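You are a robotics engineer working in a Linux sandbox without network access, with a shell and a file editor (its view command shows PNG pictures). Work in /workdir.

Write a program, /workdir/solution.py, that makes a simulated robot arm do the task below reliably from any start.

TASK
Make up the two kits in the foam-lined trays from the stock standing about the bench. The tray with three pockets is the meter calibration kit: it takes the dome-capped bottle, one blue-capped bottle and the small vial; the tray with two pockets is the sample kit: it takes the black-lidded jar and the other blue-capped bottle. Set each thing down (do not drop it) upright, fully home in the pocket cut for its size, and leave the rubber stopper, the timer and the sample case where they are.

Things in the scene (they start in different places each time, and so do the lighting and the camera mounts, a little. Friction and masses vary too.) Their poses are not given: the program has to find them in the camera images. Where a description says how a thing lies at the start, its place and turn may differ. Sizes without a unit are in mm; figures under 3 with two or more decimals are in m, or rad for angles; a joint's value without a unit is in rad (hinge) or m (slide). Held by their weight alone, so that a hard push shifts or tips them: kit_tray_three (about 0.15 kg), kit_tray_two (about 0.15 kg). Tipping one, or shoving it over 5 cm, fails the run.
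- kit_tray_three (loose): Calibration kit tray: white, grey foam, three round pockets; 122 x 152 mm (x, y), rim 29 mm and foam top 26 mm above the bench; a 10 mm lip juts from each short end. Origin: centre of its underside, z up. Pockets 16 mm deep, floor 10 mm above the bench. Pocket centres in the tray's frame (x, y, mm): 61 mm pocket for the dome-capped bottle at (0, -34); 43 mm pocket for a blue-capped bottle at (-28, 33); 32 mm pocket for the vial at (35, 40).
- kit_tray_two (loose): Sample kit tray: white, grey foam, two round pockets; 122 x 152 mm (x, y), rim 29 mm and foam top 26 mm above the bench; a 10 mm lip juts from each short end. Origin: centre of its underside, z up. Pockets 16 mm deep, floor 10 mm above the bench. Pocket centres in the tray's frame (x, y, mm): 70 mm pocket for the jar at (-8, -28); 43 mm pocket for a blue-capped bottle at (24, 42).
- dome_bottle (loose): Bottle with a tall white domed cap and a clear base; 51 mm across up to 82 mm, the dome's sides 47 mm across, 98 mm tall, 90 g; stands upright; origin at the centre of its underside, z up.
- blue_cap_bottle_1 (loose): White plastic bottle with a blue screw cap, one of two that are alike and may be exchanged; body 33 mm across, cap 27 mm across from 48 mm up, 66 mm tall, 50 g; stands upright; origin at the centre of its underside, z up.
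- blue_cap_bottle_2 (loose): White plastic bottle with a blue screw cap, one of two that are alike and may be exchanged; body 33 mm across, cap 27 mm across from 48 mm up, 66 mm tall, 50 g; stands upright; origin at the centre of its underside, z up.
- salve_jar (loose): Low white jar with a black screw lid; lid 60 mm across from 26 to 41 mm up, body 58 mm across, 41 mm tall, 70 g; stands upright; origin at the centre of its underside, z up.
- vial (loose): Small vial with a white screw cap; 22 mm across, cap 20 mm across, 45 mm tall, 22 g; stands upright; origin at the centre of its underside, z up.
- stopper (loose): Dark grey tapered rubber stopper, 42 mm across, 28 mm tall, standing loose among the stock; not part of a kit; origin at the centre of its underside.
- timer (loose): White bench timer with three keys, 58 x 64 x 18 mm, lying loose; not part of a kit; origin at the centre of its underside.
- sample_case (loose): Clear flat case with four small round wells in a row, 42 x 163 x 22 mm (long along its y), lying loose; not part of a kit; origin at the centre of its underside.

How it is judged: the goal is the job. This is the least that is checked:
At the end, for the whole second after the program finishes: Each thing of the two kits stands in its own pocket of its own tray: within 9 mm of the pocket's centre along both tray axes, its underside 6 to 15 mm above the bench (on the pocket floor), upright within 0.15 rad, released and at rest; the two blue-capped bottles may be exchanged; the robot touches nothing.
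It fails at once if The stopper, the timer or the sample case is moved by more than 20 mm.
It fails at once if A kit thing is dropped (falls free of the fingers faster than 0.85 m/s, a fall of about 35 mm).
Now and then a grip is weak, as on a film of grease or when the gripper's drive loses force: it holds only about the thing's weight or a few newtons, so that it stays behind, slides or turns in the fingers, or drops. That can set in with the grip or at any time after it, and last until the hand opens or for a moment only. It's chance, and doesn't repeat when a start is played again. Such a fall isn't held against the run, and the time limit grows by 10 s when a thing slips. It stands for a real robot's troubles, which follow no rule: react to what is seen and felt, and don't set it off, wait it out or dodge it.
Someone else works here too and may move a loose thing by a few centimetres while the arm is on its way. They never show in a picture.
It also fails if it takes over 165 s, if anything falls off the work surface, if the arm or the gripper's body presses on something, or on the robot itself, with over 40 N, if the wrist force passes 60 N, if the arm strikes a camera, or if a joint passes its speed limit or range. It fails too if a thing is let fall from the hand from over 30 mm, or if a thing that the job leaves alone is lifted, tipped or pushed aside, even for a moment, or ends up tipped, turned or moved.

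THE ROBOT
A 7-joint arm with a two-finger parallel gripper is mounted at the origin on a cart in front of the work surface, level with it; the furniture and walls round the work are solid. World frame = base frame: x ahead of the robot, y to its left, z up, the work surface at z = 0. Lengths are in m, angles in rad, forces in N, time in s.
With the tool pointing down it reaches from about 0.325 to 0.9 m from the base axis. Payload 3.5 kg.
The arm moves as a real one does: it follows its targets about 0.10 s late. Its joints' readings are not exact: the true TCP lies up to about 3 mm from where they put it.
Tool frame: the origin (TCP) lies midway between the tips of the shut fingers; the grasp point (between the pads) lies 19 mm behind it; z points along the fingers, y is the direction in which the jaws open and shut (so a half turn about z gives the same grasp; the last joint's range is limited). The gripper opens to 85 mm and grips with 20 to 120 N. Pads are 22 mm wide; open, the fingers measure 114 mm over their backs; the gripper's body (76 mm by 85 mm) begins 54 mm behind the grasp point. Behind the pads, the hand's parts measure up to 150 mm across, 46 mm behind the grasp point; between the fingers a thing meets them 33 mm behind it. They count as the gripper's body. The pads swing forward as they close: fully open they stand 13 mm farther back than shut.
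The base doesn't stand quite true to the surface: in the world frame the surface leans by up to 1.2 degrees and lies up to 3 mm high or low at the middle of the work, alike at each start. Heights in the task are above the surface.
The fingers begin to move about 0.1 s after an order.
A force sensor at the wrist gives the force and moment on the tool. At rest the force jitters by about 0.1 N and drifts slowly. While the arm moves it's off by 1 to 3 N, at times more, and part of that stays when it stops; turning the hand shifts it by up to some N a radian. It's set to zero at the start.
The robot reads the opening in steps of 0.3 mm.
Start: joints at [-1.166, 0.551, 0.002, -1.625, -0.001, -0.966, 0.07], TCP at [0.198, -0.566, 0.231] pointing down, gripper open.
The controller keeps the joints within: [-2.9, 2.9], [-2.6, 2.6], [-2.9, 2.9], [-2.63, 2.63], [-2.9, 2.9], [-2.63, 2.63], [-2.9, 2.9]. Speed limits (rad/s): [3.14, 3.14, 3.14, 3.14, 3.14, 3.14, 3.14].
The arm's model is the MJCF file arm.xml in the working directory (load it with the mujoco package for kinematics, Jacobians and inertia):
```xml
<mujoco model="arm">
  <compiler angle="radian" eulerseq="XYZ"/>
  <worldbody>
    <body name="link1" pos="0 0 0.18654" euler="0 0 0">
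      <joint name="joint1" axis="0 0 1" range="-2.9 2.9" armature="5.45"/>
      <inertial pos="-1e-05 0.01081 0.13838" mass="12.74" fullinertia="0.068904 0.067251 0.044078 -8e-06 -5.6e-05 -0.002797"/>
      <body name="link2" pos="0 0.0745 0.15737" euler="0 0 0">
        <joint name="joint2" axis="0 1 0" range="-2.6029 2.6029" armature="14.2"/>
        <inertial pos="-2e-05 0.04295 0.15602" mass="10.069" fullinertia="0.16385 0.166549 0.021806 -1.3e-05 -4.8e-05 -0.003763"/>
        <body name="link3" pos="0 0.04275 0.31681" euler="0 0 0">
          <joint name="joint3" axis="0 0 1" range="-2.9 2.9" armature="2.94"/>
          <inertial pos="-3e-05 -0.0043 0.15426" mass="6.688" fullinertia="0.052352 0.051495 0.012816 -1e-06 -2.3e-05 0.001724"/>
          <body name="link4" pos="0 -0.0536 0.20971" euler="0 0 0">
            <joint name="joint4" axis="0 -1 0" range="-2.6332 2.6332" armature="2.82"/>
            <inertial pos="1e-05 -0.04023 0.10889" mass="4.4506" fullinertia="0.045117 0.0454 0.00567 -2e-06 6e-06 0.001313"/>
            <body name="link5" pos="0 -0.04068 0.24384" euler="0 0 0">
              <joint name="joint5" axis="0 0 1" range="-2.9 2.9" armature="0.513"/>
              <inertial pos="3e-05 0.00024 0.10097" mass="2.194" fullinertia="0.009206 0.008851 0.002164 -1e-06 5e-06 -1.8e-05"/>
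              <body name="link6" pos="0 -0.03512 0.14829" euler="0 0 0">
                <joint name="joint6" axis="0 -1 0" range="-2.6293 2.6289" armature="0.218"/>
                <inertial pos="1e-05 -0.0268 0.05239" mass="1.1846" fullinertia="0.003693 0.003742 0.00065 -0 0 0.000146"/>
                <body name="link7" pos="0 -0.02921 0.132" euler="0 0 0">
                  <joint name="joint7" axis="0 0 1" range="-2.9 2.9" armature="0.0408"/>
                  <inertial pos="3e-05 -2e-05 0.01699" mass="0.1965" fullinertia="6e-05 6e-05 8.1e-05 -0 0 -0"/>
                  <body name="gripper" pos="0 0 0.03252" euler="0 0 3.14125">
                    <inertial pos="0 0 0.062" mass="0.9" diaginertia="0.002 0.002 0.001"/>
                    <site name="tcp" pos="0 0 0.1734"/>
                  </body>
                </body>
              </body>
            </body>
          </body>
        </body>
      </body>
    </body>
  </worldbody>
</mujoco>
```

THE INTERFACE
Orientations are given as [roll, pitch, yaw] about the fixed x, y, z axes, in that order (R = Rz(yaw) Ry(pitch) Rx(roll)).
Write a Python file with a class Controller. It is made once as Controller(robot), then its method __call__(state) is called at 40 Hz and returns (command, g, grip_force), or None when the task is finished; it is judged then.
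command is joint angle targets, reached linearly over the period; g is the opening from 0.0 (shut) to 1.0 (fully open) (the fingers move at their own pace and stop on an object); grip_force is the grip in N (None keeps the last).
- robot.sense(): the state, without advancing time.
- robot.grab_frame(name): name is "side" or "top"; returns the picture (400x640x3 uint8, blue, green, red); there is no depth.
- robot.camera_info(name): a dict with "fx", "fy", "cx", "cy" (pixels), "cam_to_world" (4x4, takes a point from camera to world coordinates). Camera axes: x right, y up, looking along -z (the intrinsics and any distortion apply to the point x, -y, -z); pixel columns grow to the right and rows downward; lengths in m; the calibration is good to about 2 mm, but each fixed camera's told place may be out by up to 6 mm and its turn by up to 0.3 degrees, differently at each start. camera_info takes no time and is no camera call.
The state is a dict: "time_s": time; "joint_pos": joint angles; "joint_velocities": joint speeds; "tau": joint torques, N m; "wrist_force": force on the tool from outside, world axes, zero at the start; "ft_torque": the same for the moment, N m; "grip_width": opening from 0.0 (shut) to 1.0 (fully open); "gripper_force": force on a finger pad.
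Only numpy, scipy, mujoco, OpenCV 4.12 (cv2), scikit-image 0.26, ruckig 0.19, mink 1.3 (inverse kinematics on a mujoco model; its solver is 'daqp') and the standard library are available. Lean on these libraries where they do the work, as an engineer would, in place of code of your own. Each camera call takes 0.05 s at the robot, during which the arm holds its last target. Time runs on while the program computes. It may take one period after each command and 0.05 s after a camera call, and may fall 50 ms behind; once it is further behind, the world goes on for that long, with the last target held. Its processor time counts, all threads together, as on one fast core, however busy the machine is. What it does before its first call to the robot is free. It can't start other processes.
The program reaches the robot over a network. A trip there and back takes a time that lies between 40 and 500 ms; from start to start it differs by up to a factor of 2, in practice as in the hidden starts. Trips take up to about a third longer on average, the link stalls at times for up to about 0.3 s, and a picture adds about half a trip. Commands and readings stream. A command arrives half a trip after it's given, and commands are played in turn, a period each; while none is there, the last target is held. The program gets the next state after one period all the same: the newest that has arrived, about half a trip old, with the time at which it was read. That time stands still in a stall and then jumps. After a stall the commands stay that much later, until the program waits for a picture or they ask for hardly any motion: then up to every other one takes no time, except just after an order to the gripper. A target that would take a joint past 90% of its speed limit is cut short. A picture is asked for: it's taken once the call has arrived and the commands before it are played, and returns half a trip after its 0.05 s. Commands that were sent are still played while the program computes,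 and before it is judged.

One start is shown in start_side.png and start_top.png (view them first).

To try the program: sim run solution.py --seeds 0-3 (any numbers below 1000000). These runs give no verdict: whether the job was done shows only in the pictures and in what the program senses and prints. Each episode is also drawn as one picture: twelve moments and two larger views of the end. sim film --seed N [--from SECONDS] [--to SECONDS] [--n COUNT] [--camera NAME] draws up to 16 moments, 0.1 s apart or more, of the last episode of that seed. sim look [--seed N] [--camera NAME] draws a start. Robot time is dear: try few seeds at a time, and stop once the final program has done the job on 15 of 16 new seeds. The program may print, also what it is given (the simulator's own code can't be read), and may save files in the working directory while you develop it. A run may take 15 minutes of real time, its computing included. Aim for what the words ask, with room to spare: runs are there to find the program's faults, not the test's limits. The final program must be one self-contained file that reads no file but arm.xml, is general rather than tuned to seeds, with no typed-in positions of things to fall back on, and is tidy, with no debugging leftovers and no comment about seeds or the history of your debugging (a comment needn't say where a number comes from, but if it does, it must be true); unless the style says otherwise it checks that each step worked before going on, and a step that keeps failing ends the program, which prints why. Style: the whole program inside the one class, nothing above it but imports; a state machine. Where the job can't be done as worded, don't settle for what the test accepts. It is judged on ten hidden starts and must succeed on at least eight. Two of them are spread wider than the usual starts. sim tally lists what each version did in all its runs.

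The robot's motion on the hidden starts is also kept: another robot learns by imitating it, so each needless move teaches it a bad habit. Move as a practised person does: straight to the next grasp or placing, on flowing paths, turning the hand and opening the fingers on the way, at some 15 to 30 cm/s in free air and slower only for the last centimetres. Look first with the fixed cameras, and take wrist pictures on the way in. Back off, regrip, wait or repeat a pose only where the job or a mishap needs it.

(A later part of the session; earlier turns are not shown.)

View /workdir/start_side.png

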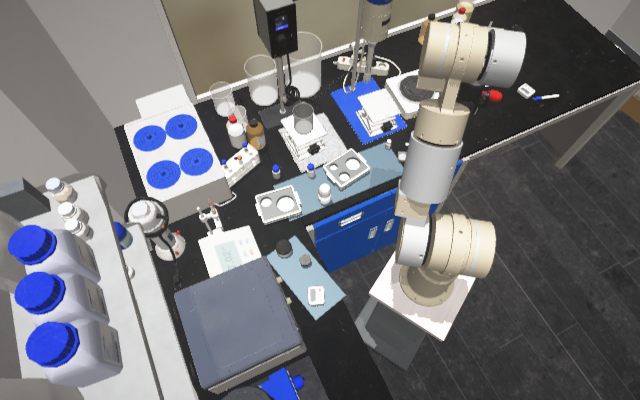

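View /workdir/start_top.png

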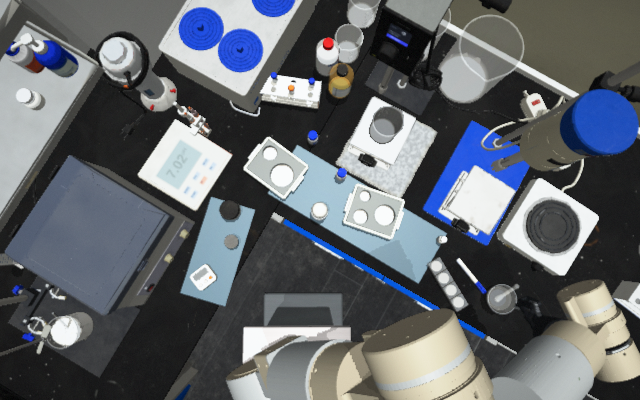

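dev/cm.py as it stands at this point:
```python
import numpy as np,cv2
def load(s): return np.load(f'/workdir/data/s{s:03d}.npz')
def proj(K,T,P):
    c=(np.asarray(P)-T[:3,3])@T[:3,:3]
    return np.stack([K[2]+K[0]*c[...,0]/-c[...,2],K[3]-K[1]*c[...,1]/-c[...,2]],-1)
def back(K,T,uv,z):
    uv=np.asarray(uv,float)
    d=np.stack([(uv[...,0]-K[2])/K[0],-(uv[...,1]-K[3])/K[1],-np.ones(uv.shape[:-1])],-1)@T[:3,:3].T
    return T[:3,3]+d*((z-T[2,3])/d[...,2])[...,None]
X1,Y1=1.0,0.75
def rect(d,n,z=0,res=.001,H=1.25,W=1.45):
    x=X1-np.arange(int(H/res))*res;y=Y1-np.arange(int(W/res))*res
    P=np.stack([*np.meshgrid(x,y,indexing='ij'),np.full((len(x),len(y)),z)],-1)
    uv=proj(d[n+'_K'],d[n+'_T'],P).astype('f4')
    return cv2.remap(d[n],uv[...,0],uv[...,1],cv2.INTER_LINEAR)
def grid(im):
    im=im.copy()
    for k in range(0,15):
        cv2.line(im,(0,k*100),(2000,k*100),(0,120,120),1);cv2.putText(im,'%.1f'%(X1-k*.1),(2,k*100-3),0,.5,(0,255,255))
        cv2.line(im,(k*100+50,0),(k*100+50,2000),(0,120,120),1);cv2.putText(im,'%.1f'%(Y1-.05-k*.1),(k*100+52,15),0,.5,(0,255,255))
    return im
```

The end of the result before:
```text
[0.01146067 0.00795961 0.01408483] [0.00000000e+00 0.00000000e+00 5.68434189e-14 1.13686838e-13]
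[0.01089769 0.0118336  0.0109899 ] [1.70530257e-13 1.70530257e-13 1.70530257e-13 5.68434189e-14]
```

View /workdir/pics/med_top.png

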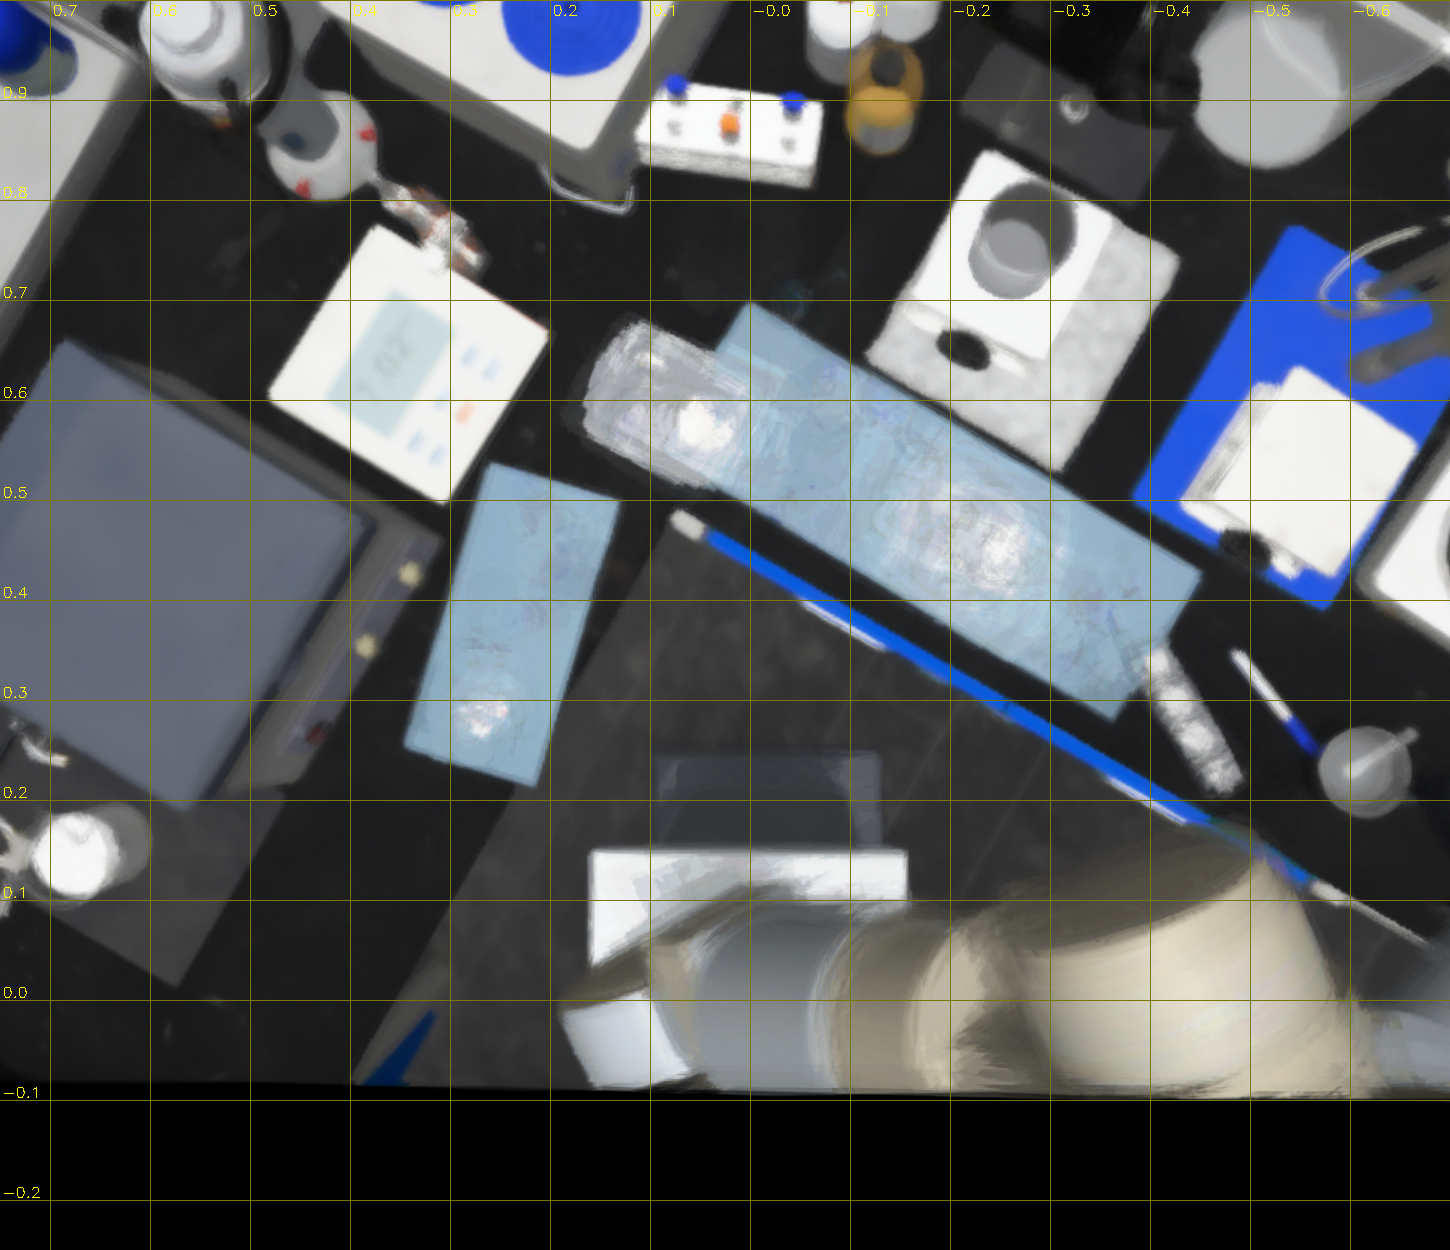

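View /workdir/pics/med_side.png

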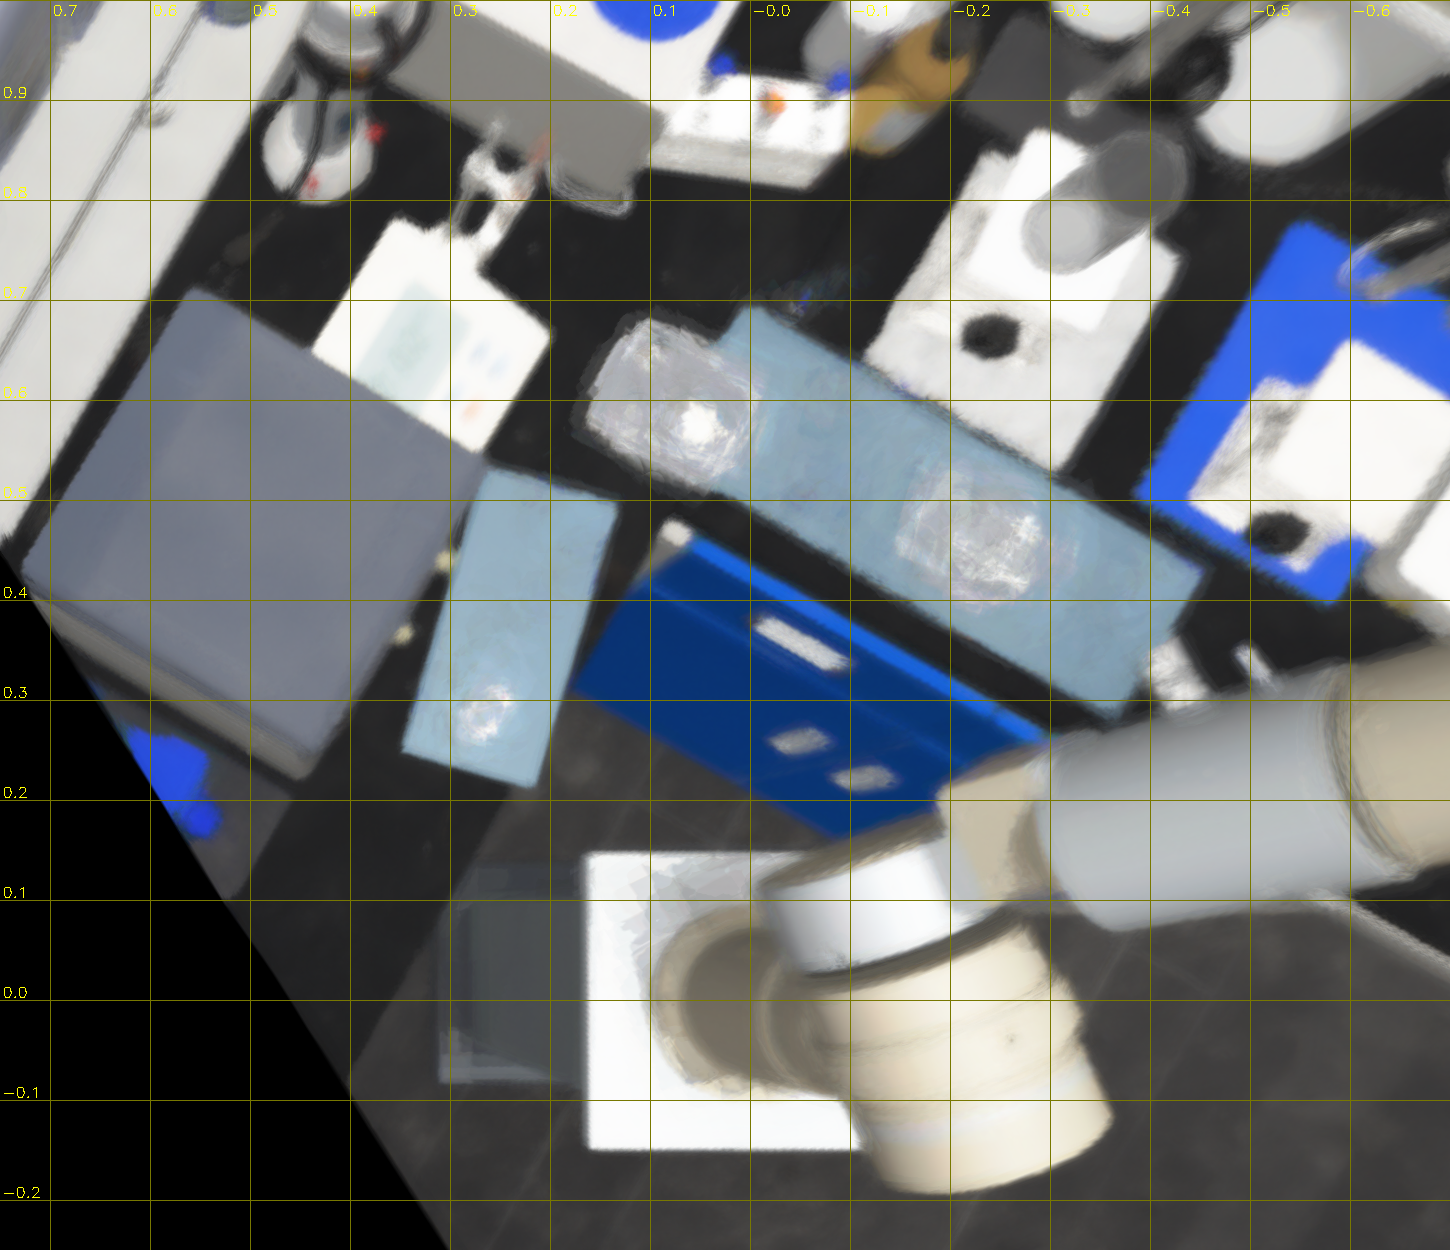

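```bash
cd /workdir; cat > dev/cal.py <<'E'
from cm import *
from scipy.optimize import least_squares
from scipy.spatial.transform import Rotation as Rot
from scipy.ndimage import map_coordinates
def edges(g,K,T,a,b,n=30,span=.016):
    # bright on left of a->b ; returns pixel positions
    a,b=np.array(a,float),np.array(b,float)
    t=(b-a)/np.linalg.norm(b-a); nr=np.array([t[1],-t[0],0])
    P=a+np.linspace(0,1,n)[:,None]*(b-a)
    s=np.arange(-span,span,.0005)
    uv=proj(K,T,P[:,None]+s[None,:,None]*nr)
    pr=map_coordinates(g,[uv[...,1],uv[...,0]],order=1)
    gr=pr[:,:-8]-pr[:,8:]; k=gr.argmax(1)+4
    out=[]
    for i in range(n):
        kk=k[i]
        if kk<12 or kk>len(s)-13 or gr[i].max()<20: continue
        w=pr[i,kk-11:kk+12]; hi,lo=w[:2].mean(),w[-2:].mean()
        e=s[kk-11]-.00025+.0005*((w-lo)/(hi-lo)).sum()
        out.append(proj(K,T,P[i]+e*nr))
    return np.array(out).reshape(-1,2)
PL={'top':[((.15,-.14,0),(.15,.14,0)),((.14,.16,0),(.06,.16,0)),((.115,-.16,0),(.14,-.16,0))],
    'side':[((.15,-.01,0),(.15,.14,0)),((.14,.16,0),(-.14,.16,0)),((-.15,.14,0),(-.15,-.08,0))]}
MAT=[((.425,-.45,0),(.697,0,0)),((.55,.09,0),(.28,-.365,0)),((.537,.26,0),(.255,.345,0)),((.213,.215,0),(.5,.13,0)),((.255,.345,0),(.213,.215,0)),((.5,.13,0),(.537,.26,0)),((.28,-.365,0),(.425,-.45,0))]
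def off(K,T,uv,a,b):
    a,b=np.array(a,float),np.array(b,float);t=(b-a)/np.linalg.norm(b-a); nr=np.array([t[1],-t[0],0])
    return (back(K,T,uv,a[2])-a)@nr
def corr(T,x):
    T=T.copy();T[:3,3]+=x[:3]*.003;T[:3,:3]=Rot.from_rotvec(x[3:]*.0025).as_matrix()@T[:3,:3];return T
if __name__=='__main__':
  np.set_printoptions(precision=1,suppress=True,linewidth=200)
  for n in('top','side'):
    A=[];B=[];E=[]
    for s in range(24):
        d=load(s);g=d[n].astype('f4').mean(2);K,T=d[n+'_K'],d[n+'_T']
        e=[edges(g,K,T,*l,span=.022) for l in PL[n]];m=[edges(g,K,T,*l,span=.022) for l in MAT];E.append((K,T,e,m))
        A.append([np.median(off(K,T,u,*l))*1e3 for u,l in zip(e,PL[n])]);B.append([np.median(off(K,T,u,*l))*1e3 for u,l in zip(m,MAT)])
    A=np.array(A);B=np.array(B);print(n,'plate',np.nanmean(A,0),np.nanstd(A,0),'mat',np.nanmean(B,0),np.nanstd(B,0))
    mu=np.nanmean(A,0)/1e3;C=[];RR=[]
    for K,T,e,m in E:
        f=lambda x:np.r_[x,np.concatenate([(off(K,corr(T,x),u,*l)-o)/.001 for u,l,o in zip(e,PL[n],mu)])]
        r=least_squares(f,np.zeros(6),loss='soft_l1');T2=corr(T,r.x)
        C.append([np.median(off(K,T2,u,*l))*1e3 for u,l in zip(m,MAT)]);RR.append([np.median(off(K,T2,u,*l))*1e3 for u,l in zip(e,PL[n])])
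    print(' after',np.nanmean(C,0),np.nanstd(C,0),np.nanstd(RR,0));print(np.c_[A,C-np.nanmedian(C,0)])
E
python dev/cal.py 2>&1 | grep -v Warn
```

```text
top plate [ 0.5  0.2 -2.3] [3.6 3.6 4. ] mat [1.9 3.5 2.1 1.4 2.1 0.3 1.4] [3.5 3.3 4.  3.9 3.2 3.4 4.3]
 after [ 1.9  3.5  2.7  0.8  3.  -0.5  0.3] [1.3 1.1 1.4 1.2 0.9 0.9 2. ] [0.1 0.1 0.1]
[[ 5.3  1.2 -2.7 -2.   1.9 -3.5  3.3 -1.8  1.   6.5]
 [-3.1  6.  -8.8  0.4 -0.3  0.5 -0.3  0.1 -0.   0.8]
 [ 4.7  1.7 -2.5 -0.8  0.1 -1.2  1.3  0.4  0.2  1.4]
 [ 3.1 -6.   5.5 -3.5  3.8 -4.4  3.6 -1.3 -0.   5.5]
 [-4.4  2.3 -5.5  0.6 -0.4  0.4  0.1  0.   0.   0.2]
 [ 0.2 -0.8 -2.3  0.4  0.  -0.5  0.6 -1.2  0.7  1. ]
 [ 0.7 -4.3  2.4 -1.1  0.2 -0.1 -0.   0.2 -0.7  0.8]
 [ 2.2 -2.5 -0.7  2.4 -1.1  1.9 -1.1  0.2  0.2 -0.2]
 [-1.1 -2.3  0.1  1.  -0.3  0.3  0.2 -0.4  0.4  0.2]
 [ 8.   2.2 -3.4 -1.9  1.3 -0.4  0.3  0.4 -2.1 -1.1]
 [ 0.6  1.6 -4.2 -0.5 -0.1  1.1 -0.8  1.5 -1.5 -1.9]
 [-5.9 -2.5 -0.2 -0.1  0.5 -0.7  1.1  1.1 -0.8  2.4]
 [ 1.2  4.3 -6.3 -0.4  0.8  0.3 -0.  -0.  -1.2 -0.9]
 [ 4.   1.5 -3.3  0.2 -0.   0.7 -1.   1.2 -1.4 -1.5]
 [-2.5  3.9 -5.4  0.1  0.1 -0.5 -0.1  0.  -0.6 -1.2]
 [-1.4  0.9 -3.4  1.2 -0.8  0.8 -0.5 -0.6  1.2 -0.2]
 [-3.4 -5.7  3.3  2.  -1.   0.9 -0.6  0.7 -0.1 -1. ]
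 [-4.9  1.9 -4.  -0.2 -0.2 -0.1  0.1 -0.8  0.   0.2]
 [ 2.9  3.2 -7.2  1.3 -1.1  0.7 -0.1 -1.   1.2  0.7]
 [ 4.2  4.2 -6.6  0.2  0.4 -0.6  0.  -0.4 -1.  -1.3]
 [-3.4 -7.9  7.5 -1.  -0.  -0.  -0.6 -0.2  0.4 -1.9]
 [ 3.5  4.9 -6.6  1.7 -1.1  1.6 -1.1 -0.2  0.5 -0.3]
 [-2.  -1.5  0.2 -0.1  0.4  0.   0.6 -1.1  0.4 -0.2]
 [ 2.8 -1.4 -0.  -0.6  0.9 -1.   1.1  1.4 -1.5  0.2]]
side plate [-0.7  3.1 -1. ] [4.6 5.4 4.7] mat [ 1.2  3.4  4.  -0.3  4.3 -2.2  1.3] [5.3 5.2 4.8 5.  4.4 4.9 6. ]
 after [ 1.6  3.3  3.3  0.4  3.8 -1.7  2.5] [1.7 1.2 1.8 1.9 0.9 1.  2.2] [0.1 0.3 0.1]
[[ -5.5  11.6   3.7  -0.6   0.2  -3.5   3.3   0.1  -1.6   0.7]
 [ -1.6  -1.    0.3  -2.5   1.6  -1.1   1.    0.2  -1.4  -0. ]
 [  8.5  12.8 -11.2  -0.   -0.1  -1.4   1.5   0.3  -0.3   1.9]
 [  0.1  -1.8  -1.5   0.9  -1.    0.4  -0.1  -0.1   0.    1.2]
 [ -2.1   2.6  -0.   -0.3   1.   -0.1  -0.2   0.3  -1.4  -2.6]
 [ -1.    2.5  -0.8   0.8   0.4   0.6  -0.5   0.2   0.2  -1.4]
 [  3.3   6.9  -4.4  -1.2   0.6  -1.    1.2  -0.1  -0.    2. ]
 [ -1.    3.8  -1.    2.   -1.1   0.1  -0.1  -0.5   0.3  -0.1]
 [ -3.1  -7.4   2.7  -1.3   0.3  -0.5   0.6   0.1  -0.4  -2.3]
 [ -1.1  10.2  -1.9  -1.7   1.   -0.   -0.3   0.8  -1.4  -0.7]
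 [ -2.6  10.6   0.8  -0.9  -0.2   0.8  -1.3   0.2  -0.7  -1.3]
 [  7.8   3.8  -8.8  -4.   -0.6  -2.5   2.2  -0.4  -0.5   1.6]
 [ -1.    3.    0.   -0.7   0.3   0.6  -0.7   0.8  -1.3  -1.7]
 [ -6.9   1.1   6.1  -0.2   0.5  -0.2   0.2  -0.2  -0.3   0.1]
 [  2.6  -0.3  -5.1   0.9   0.    0.4  -0.4  -0.4   0.7   0.1]
 [ -6.    5.1   4.1   1.3   1.    0.7  -0.2   0.3   0.1  -1.2]
 [  4.4  -2.9  -5.8   1.1   0.8   0.   -0.1   0.2  -0.6  -1.8]
 [ -3.2  -4.7   2.1   0.6  -0.   -0.2   0.5   0.2   0.3   0. ]
 [ -2.2   8.5   0.1   1.6  -4.    0.2  -0.1  -0.4   0.6  -0.1]
 [  5.5   3.3  -7.9  -0.7  -1.    0.1   0.1  -0.6   1.    0.5]
 [  5.6  -5.6  -7.3   1.6  -0.1  -4.5   5.4  -3.6   3.2   6.7]
 [-10.1   2.5   7.3   1.9  -2.2   0.5   0.1  -0.4   0.8   0.5]
 [ -5.4   2.3   3.8   0.   -0.7   0.5  -0.7  -1.6   0.3  -1.2]
 [ -2.6   8.4   1.2   4.1  -2.2  -6.8   6.7  -1.6   0.7   5.6]]
```

```bash
cd /workdir; cat > dev/b.py <<'E'
from cm import *
ims=[]
for s in (3,6,20,22,23,14,15,9):
    d=load(s)
    ims.append(np.hstack([rect(d,n,res=.001)[230:820,350:1250] for n in('top','side')]))
cv2.imwrite('pics/a.png',np.vstack(ims[:3]));cv2.imwrite('pics/b.png',np.vstack(ims[3:6]))
E
python dev/b.py
```

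View /workdir/pics/a.png

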